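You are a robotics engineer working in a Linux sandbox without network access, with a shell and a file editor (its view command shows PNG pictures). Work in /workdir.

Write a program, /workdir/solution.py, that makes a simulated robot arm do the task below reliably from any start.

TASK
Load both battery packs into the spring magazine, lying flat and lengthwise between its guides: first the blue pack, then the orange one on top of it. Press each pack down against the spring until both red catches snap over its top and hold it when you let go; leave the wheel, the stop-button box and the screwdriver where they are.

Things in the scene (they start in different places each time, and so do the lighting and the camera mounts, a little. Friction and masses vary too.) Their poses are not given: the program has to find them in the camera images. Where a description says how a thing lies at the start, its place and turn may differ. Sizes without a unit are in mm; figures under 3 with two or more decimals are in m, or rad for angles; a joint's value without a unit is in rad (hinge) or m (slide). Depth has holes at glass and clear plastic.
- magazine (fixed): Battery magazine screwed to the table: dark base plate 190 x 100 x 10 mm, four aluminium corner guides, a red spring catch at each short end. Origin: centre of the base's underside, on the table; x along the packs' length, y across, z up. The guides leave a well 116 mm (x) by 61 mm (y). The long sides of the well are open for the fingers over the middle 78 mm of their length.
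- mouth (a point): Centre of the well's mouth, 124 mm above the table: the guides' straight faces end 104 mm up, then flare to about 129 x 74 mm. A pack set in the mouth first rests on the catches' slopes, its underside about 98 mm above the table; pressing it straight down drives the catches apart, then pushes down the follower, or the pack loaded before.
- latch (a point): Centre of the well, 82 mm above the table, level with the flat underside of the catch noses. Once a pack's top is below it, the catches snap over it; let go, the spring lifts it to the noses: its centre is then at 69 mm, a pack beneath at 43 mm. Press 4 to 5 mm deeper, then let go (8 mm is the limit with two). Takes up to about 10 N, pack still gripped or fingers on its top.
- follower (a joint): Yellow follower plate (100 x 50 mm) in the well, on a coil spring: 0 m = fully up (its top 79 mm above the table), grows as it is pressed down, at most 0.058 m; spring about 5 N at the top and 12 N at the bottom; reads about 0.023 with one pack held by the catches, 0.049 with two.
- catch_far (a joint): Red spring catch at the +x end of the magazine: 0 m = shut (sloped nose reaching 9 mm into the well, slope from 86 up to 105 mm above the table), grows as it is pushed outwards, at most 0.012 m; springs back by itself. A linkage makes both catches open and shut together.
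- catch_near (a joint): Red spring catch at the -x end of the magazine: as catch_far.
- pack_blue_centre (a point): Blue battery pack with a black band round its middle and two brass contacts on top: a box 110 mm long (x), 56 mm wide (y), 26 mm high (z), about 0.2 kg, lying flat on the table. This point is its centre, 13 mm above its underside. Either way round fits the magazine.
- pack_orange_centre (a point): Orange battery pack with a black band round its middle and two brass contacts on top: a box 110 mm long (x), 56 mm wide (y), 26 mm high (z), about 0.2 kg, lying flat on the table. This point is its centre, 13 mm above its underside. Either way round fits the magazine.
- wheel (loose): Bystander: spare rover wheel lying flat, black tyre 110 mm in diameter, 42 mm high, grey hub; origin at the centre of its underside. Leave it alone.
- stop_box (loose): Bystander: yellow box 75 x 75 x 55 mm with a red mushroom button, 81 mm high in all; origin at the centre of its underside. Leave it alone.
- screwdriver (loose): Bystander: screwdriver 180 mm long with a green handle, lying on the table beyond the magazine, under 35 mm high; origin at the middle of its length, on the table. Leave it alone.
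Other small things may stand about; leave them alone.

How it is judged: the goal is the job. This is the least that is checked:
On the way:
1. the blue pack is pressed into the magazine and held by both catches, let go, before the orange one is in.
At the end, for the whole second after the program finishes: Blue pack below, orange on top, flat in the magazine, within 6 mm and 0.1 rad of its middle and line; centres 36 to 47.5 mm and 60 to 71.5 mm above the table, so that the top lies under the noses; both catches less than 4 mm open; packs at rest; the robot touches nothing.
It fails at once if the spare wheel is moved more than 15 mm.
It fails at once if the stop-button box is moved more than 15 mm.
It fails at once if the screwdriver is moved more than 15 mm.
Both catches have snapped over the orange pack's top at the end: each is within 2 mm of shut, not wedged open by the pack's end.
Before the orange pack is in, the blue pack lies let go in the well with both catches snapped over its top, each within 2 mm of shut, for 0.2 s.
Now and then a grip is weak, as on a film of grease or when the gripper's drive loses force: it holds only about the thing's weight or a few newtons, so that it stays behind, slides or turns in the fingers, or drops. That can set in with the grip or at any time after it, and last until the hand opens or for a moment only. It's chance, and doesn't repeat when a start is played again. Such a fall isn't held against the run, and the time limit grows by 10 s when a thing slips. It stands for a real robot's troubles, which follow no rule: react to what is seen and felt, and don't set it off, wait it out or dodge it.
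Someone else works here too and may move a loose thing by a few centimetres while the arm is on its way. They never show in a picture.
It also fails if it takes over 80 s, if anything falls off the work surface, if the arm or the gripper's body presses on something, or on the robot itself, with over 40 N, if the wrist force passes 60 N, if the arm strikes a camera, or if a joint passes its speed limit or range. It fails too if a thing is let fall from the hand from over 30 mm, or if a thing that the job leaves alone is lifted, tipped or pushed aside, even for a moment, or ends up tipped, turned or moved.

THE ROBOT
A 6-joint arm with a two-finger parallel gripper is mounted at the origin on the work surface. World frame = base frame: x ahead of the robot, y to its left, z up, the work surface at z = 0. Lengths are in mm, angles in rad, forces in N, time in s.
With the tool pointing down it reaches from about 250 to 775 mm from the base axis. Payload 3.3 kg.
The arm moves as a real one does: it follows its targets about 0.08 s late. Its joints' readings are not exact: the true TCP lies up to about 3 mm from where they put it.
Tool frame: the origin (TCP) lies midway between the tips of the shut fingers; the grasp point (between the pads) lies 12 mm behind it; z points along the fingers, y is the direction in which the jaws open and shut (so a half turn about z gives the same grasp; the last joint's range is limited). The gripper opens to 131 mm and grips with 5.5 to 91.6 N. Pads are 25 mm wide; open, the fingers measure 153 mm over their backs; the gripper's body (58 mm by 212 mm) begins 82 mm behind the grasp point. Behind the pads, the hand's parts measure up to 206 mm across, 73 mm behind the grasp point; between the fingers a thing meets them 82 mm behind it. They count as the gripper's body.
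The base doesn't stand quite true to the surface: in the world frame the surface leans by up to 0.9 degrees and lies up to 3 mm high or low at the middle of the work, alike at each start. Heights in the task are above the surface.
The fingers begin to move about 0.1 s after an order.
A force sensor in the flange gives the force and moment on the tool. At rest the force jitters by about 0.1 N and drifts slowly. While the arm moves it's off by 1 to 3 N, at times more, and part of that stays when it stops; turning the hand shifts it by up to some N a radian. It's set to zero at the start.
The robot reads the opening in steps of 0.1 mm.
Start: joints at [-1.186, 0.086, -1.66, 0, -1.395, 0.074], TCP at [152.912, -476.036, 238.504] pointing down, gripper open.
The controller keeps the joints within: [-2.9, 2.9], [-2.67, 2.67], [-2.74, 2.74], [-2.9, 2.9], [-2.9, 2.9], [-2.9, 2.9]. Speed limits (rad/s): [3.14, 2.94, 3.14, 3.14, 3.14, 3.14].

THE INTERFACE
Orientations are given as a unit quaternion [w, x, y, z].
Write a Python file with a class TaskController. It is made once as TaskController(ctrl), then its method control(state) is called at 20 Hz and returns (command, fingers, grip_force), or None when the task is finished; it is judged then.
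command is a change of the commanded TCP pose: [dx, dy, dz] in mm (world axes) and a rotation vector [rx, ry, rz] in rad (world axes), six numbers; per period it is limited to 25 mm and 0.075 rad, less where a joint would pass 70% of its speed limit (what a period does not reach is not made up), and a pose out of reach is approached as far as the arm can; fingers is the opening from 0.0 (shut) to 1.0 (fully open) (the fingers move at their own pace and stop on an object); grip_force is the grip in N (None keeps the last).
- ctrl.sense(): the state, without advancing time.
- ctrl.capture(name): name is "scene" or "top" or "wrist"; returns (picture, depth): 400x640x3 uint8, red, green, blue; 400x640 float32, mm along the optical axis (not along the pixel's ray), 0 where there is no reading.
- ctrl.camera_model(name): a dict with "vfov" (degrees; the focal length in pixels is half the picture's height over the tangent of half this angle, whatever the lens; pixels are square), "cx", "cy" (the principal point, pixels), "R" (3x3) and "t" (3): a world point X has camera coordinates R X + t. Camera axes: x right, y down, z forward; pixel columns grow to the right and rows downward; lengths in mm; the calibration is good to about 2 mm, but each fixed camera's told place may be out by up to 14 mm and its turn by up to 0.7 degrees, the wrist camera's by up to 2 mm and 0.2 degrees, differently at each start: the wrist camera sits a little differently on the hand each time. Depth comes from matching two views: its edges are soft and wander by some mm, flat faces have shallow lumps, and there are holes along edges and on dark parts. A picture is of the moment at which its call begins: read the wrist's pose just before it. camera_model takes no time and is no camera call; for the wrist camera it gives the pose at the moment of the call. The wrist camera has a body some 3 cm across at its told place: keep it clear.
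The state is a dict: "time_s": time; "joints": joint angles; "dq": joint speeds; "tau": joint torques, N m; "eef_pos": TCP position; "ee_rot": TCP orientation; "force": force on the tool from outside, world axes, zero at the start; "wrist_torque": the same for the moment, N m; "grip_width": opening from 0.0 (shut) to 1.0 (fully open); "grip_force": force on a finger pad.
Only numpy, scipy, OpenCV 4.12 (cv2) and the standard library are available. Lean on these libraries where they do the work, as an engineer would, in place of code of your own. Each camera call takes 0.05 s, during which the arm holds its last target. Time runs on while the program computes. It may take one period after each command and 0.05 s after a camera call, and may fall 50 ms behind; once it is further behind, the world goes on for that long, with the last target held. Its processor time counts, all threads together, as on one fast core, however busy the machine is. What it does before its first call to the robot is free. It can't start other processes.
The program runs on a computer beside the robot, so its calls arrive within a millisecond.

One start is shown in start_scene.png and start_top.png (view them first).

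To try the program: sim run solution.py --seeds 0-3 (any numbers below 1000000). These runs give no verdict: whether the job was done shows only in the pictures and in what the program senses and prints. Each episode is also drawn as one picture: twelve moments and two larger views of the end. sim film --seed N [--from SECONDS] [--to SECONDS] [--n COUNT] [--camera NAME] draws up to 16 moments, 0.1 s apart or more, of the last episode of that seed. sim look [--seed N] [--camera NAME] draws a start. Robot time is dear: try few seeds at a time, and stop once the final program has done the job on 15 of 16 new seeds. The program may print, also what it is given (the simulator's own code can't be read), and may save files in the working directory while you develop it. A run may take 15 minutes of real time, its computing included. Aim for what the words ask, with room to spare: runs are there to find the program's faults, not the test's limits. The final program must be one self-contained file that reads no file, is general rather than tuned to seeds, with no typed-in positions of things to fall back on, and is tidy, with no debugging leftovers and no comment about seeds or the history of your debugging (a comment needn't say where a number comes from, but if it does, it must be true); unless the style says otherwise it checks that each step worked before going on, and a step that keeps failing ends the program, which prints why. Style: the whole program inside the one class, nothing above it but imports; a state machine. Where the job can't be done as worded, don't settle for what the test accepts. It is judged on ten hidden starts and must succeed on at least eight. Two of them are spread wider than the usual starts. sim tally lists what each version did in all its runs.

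View /workdir/start_scene.png

View /workdir/start_top.png

```bash
cd /workdir; ls -la; sim --help; sim run --help; nproc; python3 -c "import numpy,scipy,cv2;print(numpy.__version__,scipy.__version__)"; python3 -c "import matplotlib"
```

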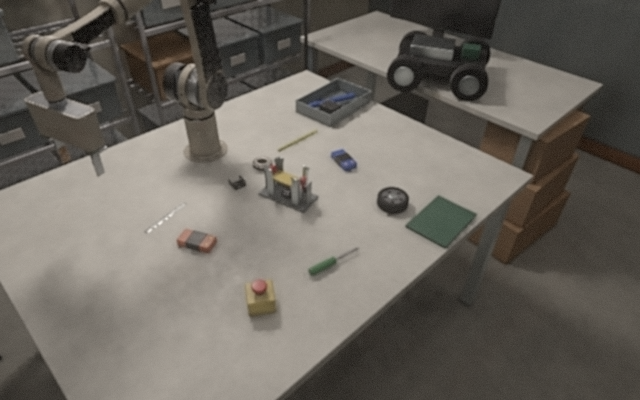

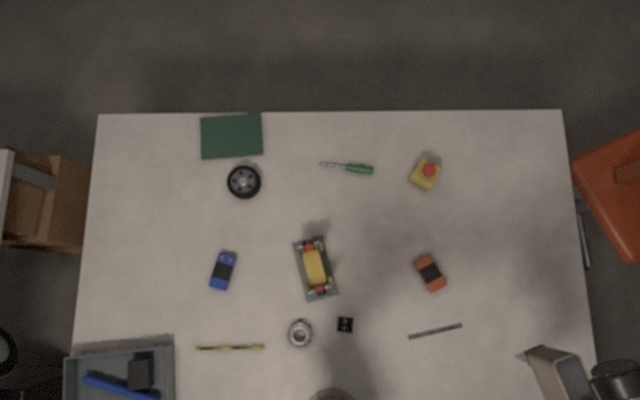

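```text
total 640
drwxr-xr-x  3 agent agent   4096 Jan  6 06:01 .
drwxr-xr-x 23 root  root    4096 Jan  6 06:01 ..
drwxr-xr-x  2 agent agent   4096 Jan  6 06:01 pics
-rw-r--r--  1 agent agent 339381 Jan  1  1970 start_scene.png
-rw-r--r--  1 agent agent 300670 Jan  1  1970 start_top.png
usage: sim [-h] {run,look,film,tally} ...

positional arguments:
  {run,look,film,tally}

options:
  -h, --help            show this help message and exit
usage: sim run [-h] [--seeds SEEDS] [--film] program

positional arguments:
  program

options:
  -h, --help     show this help message and exit
  --seeds SEEDS
  --film
4
2.3.5 1.16.1
Traceback (most recent call last):
  File "<string>", line 1, in <module>
    import matplotlib
ModuleNotFoundError: No module named 'matplotlib'
```

```bash
cd /workdir; sim look --help; sim film --help; for s in 1 2 3 4 5 6; do sim look --seed $s --camera top; done; sim look --seed 1 --camera wrist; ls pics; sim tally
```

```text
usage: sim look [-h] [--seed SEED] [--camera CAMERA]

options:
  -h, --help       show this help message and exit
  --seed SEED
  --camera CAMERA
usage: sim film [-h] [--seed SEED] [--from START] [--to STOP] [--n N]
                [--camera CAMERA]

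options:
  -h, --help       show this help message and exit
  --seed SEED
  --from START
  --to STOP
  --n N
  --camera CAMERA
picture: /workdir/pics/look_1.png
picture: /workdir/pics/look_2.png
picture: /workdir/pics/look_3.png
picture: /workdir/pics/look_4.png
picture: /workdir/pics/look_5.png
picture: /workdir/pics/look_6.png
picture: /workdir/pics/look_7.png
look_1.png
look_2.png
look_3.png
look_4.png
look_5.png
look_6.png
look_7.png
no runs yet
```

```bash
cd /workdir; python3 -c "
import cv2,numpy as np
I=[cv2.imread(f'pics/look_{i}.png') for i in range(1,7)]
print(I[0].shape)
cv2.imwrite('m.png',np.vstack([np.hstack(I[i:i+2]) for i in (0,2,4)]))"
```

View /workdir/m.png

View /workdir/pics/look_7.png

```text
(400, 640, 3)
```

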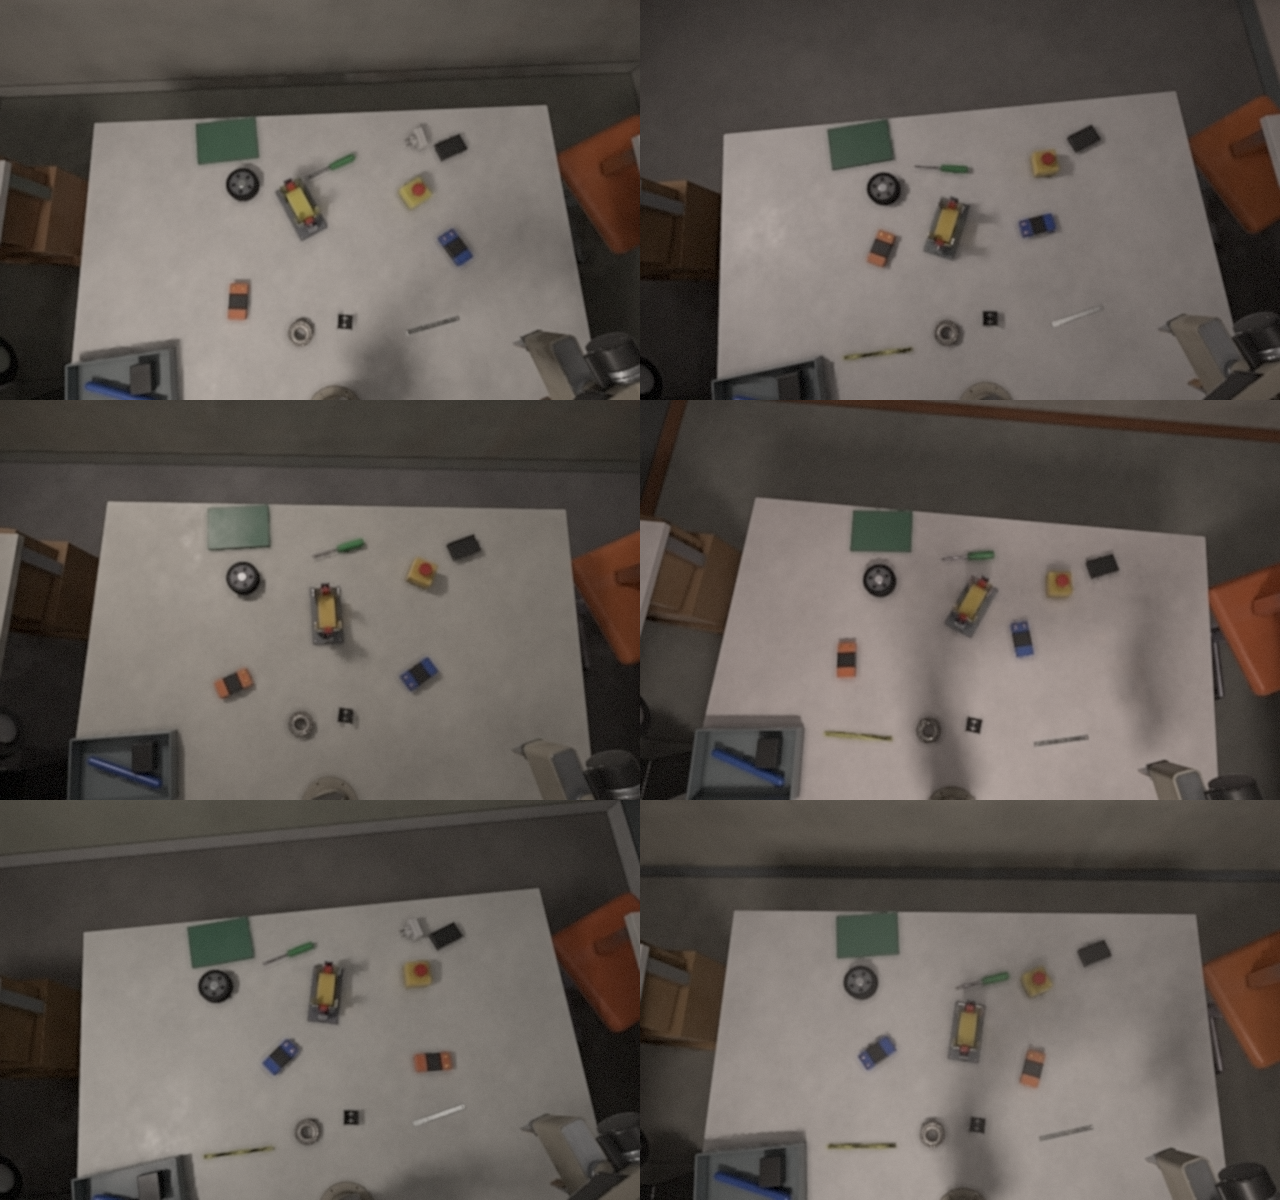

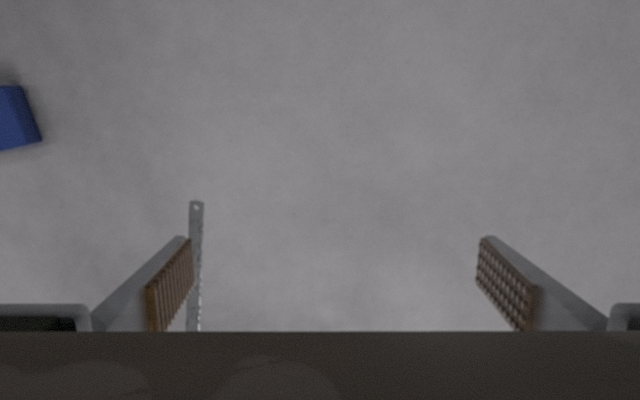

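```bash
cd /workdir; mkdir -p d; cat > p0.py <<'E'
import numpy as np, pickle, os, time
from scipy.spatial.transform import Rotation as Ro
class TaskController:
    def __init__(s,c): s.c=c
    def control(s,st):
        np.set_printoptions(precision=3,suppress=True)
        print(st)
        out={}
        for n in ('top','scene','wrist'):
            m=s.c.camera_model(n); out[n]=(m,)+tuple(s.c.capture(n))
            R=np.array(m['R']);t=np.array(m['t']);print(n,m,-R.T@t)
        T=Ro.from_quat(st['ee_rot'],scalar_first=True).as_matrix()
        print(T, T.T@(-R.T@t-st['eef_pos']), T.T@R.T)
        pickle.dump(out,open(f'd/start_{time.time_ns()}.pkl','wb'))
E
sim run p0.py --seeds 1; ls d
```

```text
seed 1: ran (1.6 s, 0.15 s of it while the program computed)
  peaks (forces smoothed over 0.04 s; joint_speed as a share of its limit): {'wrist_N': 0.03, 'joint_speed': 0.0}
  printed:
    {'time_s': 0.0, 'joints': array([-1.186,  0.087, -1.661,  0.   , -1.395,  0.074]), 'dq': array([-0.001,  0.   , -0.002, -0.   ,  0.003,  0.002]), 'tau': array([  0.156, -28.799,  23.013,  -0.961,  -0.009,   0.007]), 'eef_pos': array([ 152.859, -475.815,  238.071]), 'ee_rot': array([-0.   ,  0.808, -0.589, -0.   ]), 'force': array([0., 0., 0.]), 'wrist_torque': array([0.01 , 0.007, 0.004]), 'grip_force': 0.0, 'grip_width': 0.9998932764140877}
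    top {'vfov': 55.49524061948557, 'cx': 318.1664946935438, 'cy': 205.91607772424962, 'R': array([[-0.04 , -0.999, -0.008],
           [-0.977,  0.041, -0.211],
           [ 0.211, -0.001, -0.977]]), 't': array([  67.104,  613.071, 1127.732])} [ 362.967   43.387 1232.278]
    scene {'vfov': 46.71182200361182, 'cx': 318.7976911526801, 'cy': 203.75560470750273, 'R': array([[ 0.717,  0.697,  0.004],
           [ 0.442, -0.45 , -0.776],
           [-0.54 ,  0.558, -0.63 ]]), 't': array([-466.133, -184.276, 1833.485])} [1405.15  -781.081 1014.086]
    wrist {'vfov': 50.57469691375168, 'cx': 314.99589173692317, 'cy': 197.00893168580671, 'R': array([[-0.952, -0.306, -0.001],
           [-0.296,  0.919,  0.26 ],
           [-0.079,  0.248, -0.966]]), 't': array([ 10.208, 449.102, 558.395])} [ 186.922 -548.098  422.198]
    [[ 0.306 -0.952 -0.   ]
     [-0.952 -0.306  0.001]
     [-0.001 -0.    -1.   ]] [  79.071  -10.334 -184.198] [[ 0.001 -0.966 -0.26 ]
     [ 1.     0.001 -0.   ]
     [ 0.    -0.26   0.966]]
1 run
start_1799215684270347616.pkl
```

```bash
cd /workdir; cat > u.py <<'E'
import numpy as np, cv2, pickle, glob
def cloud(m,d):
    f=200/np.tan(np.radians(m['vfov'])/2)
    v,u=np.indices(d.shape)
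    P=np.dstack([(u-m['cx'])/f*d,(v-m['cy'])/f*d,d])
    return (P-m['t'])@m['R']
def zimg(z,d,lo=-10,hi=130):
    I=cv2.applyColorMap(np.clip((z-lo)/(hi-lo)*255,0,255).astype(np.uint8),cv2.COLORMAP_TURBO); I[d==0]=0; return I
E
python3 -c "
from u import *
o=pickle.load(open(glob.glob('d/start*')[0],'rb'))
rows=[]
for n in o:
    m,i,d=o[n];P=cloud(m,d);rows.append(np.hstack([i[...,::-1],zimg(P[...,2],d,-20,100)]))
cv2.imwrite('m.png',np.vstack(rows))
m,i,d=o['top'];P=cloud(m,d);h=cv2.cvtColor(i,cv2.COLOR_RGB2HSV)
for u,v in [(238,287),(238,313),(462,258),(448,237),(300,203),(408,196),(420,189),(290,186),(350,260),(110,388)]: print(u,v,i[v,u],h[v,u],P[v,u].round())
"
```

View /workdir/m.png

```text
238 287 [160 100  71] [ 10 142 160] [377. 302.  25.]
238 313 [167 106  80] [  9 133 167] [299. 301.  26.]
462 258 [ 48  61 100] [112 133 100] [ 438. -404.   24.]
448 237 [56 63 96] [115 106  96] [ 506. -367.   26.]
300 203 [161 146  80] [ 24 128 161] [625.  98.  74.]
408 196 [148 134  75] [ 24 126 148] [ 641. -248.   43.]
420 189 [132  56  51] [  2 156 132] [ 654. -279.   75.]
290 186 [128  57  47] [  4 161 128] [675. 127.  97.]
350 260 [157 150 143] [ 15  23 157] [448. -53.  -3.]
110 388 [34 45 75] [112 139  75] [104. 669.  44.]
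```

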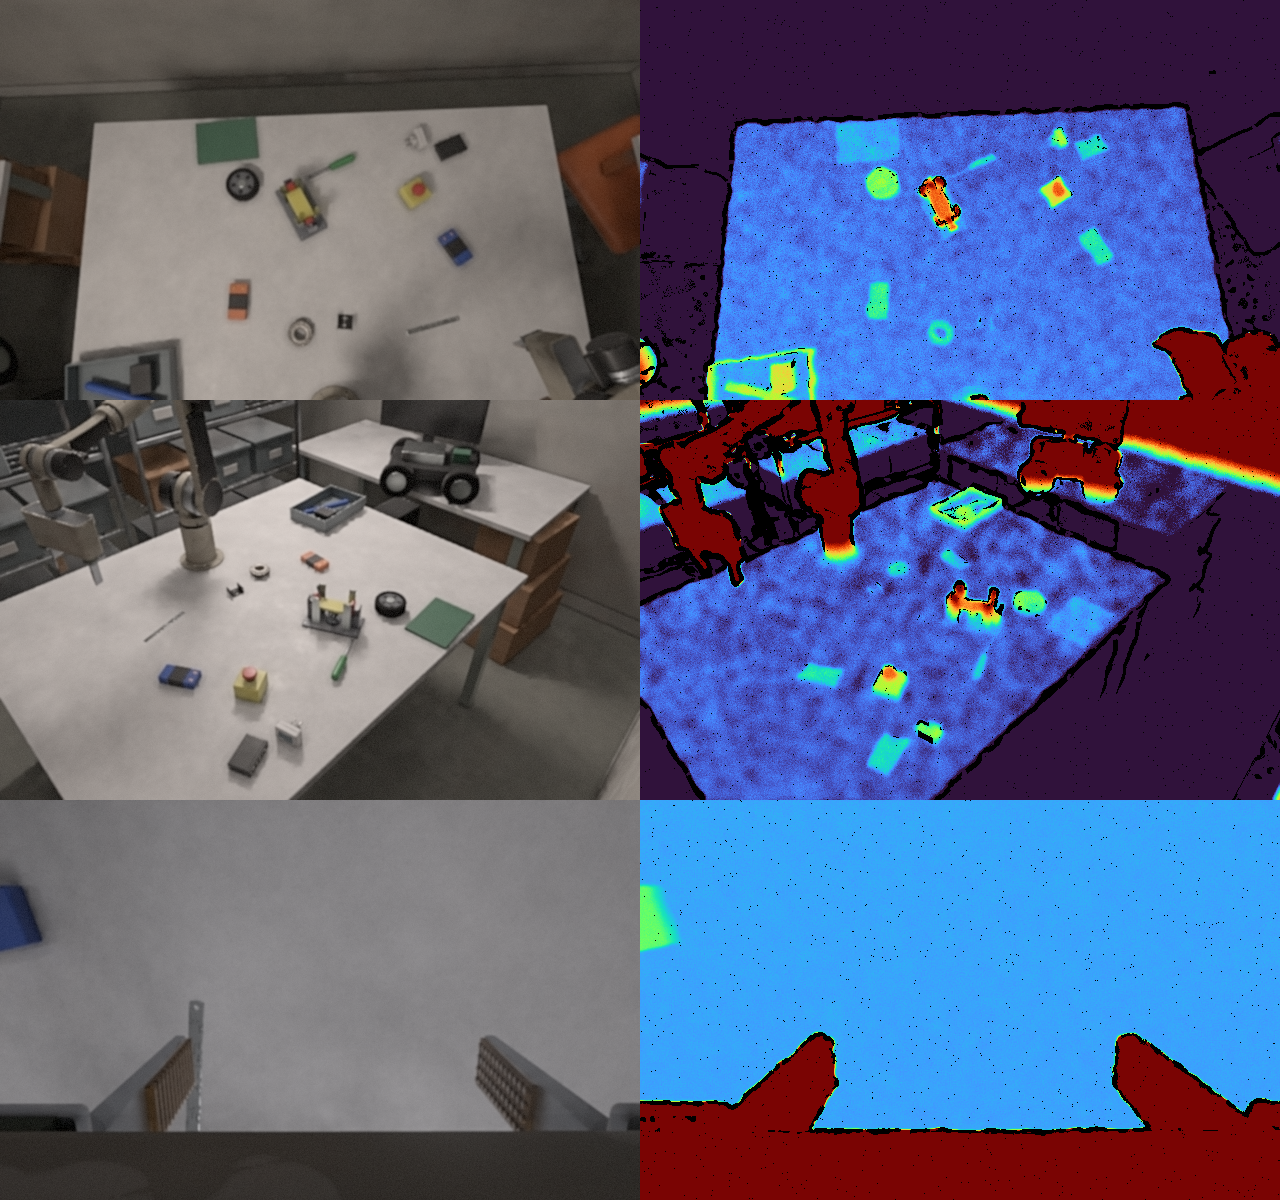

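```bash
cd /workdir; cat > p1.py <<'E'
import numpy as np, pickle, os, time
from scipy.spatial.transform import Rotation as Ro
class TaskController:
    def __init__(s,c): s.c=c; s.g=s.run()
    def control(s,st):
        s.st=st; return next(s.g,None)
    def move(s,p,yaw,w=1):
        p0=s.st['eef_pos'].copy();R0=Ro.from_quat(s.st['ee_rot'],scalar_first=True)
        R=Ro.from_euler('z',yaw)*Ro.from_euler('x',np.pi)
        d=np.r_[p-p0,(R*R0.inv()).as_rotvec()]
        n=int(max(np.linalg.norm(d[:3])/12,np.linalg.norm(d[3:])/.04,10))
        for k in np.diff((1-np.cos(np.linspace(0,np.pi,n+1)))/2): yield d*k,w,40
        for i in range(8):
            yield np.zeros(6),w,40
            if i%2: print(i,s.st['eef_pos']-p,s.st['force'])
        print(s.st['time_s'],s.st['joints'])
    def snap(s,name):
        m=s.c.camera_model('wrist'); pickle.dump((m,)+tuple(s.c.capture('wrist'))+(s.st,),open(f'd/a_{name}.pkl','wb'))
    def run(s):
        np.set_printoptions(precision=2,suppress=True)
        for name,p,y in [('b1',(472,-385,170),.5),('b2',(472,-385,70),.5),('b3',(472,-385,200),.5),('m1',(625,98,200),.52),('m2',(625,98,150),.52),('m3',(590,78,150),.52),('o1',(338,301,170),0),('o2',(338,301,80),0)]:
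            yield from s.move(np.array(p,float),y); s.snap(name)
E
sim run p1.py --seeds 1; python3 -c "
from u import *
rows=[]
for n in ['b2','m1','m2','o2']:
    m,i,d,s=pickle.load(open(f'd/a_{n}.pkl','rb'));P=cloud(m,d);rows.append(np.hstack([i[...,::-1],zimg(P[...,2],d)]))
cv2.imwrite('m.png',np.vstack(rows))"
```

View /workdir/m.png

```text
seed 1: ran (13.38 s, 0.28 s of it while the program computed)
  peaks (forces smoothed over 0.04 s; joint_speed as a share of its limit): {'wrist_N': 3.65, 'joint_speed': 0.41}
  printed:
    1 [-0.4  -0.08  0.84] [ 0.51  5.22 -0.13]
    3 [-0.38 -0.05  0.82] [-0.1   5.16  0.31]
    5 [-0.4  -0.07  0.8 ] [0.08 5.26 0.09]
    7 [-0.16 -0.22  0.8 ] [ 0.05  5.25 -0.21]
    2.6 [-0.62  0.4  -1.43  0.   -1.31 -1.12]
    1 [ 0.02 -0.13 -1.97] [-0.11  5.62 -1.55]
    3 [ 0.21 -0.27 -1.93] [ 0.71  5.41 -0.52]
    5 [ 0.37 -0.37 -1.49] [ 0.52  5.33 -0.42]
    7 [ 0.61 -0.55 -0.66] [ 0.27  5.46 -0.52]
    3.8333 [-0.62  0.49 -1.53  0.   -1.12 -1.12]
    1 [ 1.31 -0.46  2.62] [0.65 4.77 0.37]
    3 [0.62 0.09 2.54] [0.51 4.92 0.26]
    5 [0.27 0.4  1.83] [ 0.52  5.02 -0.19]
    7 [0.01 0.65 0.92] [ 0.45  5.11 -0.18]
    4.7833 [-0.62  0.38 -1.39  0.   -1.37 -1.12]
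    1 [-0.65  0.16 -0.92] [0.92 4.61 0.02]
    3 [-0.78  0.16 -0.94] [0.39 4.76 0.29]
    5 [-0.79  0.14 -0.91] [0.48 4.6  0.12]
    7 [-0.81  0.14 -0.91] [0.39 4.81 0.07]
    7.3333 [ 0.21  0.44 -1.31  0.   -1.39 -0.31]
    1 [-0.76 -0.36 -1.56] [0.51 4.73 1.16]
    3 [-0.62 -0.34 -1.58] [0.49 4.83 0.69]
    5 [-0.56 -0.33 -1.58] [0.78 4.97 0.45]
    7 [-0.5  -0.31 -1.58] [0.36 5.08 0.44]
    8.2833 [ 0.21  0.47 -1.38 -0.   -1.29 -0.31]
    1 [0.74 0.46 3.07] [0.3  5.12 0.02]
    3 [0.94 0.31 3.09] [ 0.57  5.01 -0.08]
    5 [0.94 0.2  3.08] [ 0.25  5.25 -0.11]
    7 [0.97 0.08 3.07] [0.34 5.33 0.19]
    9.2333 [ 0.19  0.37 -1.5  -0.   -1.26 -0.33]
    1 [ 2.17  0.12 -2.  ] [ 1.23  4.42 -0.16]
    3 [ 1.67 -0.25 -1.85] [1.9  3.5  0.11]
    5 [ 1.26 -0.41 -1.62] [1.59 3.67 0.09]
    7 [ 0.92 -0.4  -1.41] [1.25 3.86 0.44]
    11.0833 [ 0.81  0.01 -1.89  0.   -1.24  0.81]
    1 [-3.06 -1.37 -0.35] [ 1.69  3.86 -0.46]
    3 [-2.64 -0.86 -0.36] [ 0.96  3.5  -0.  ]
    5 [-2.46 -0.61 -0.35] [1.27 3.4  0.19]
    7 [-2.35 -0.48 -0.37] [1.46 3.31 0.19]
    12.0333 [ 0.81  0.11 -1.99  0.   -1.04  0.81]
seed 1 drawn, picture: /workdir/pics/film_2_1.png
1 run
```

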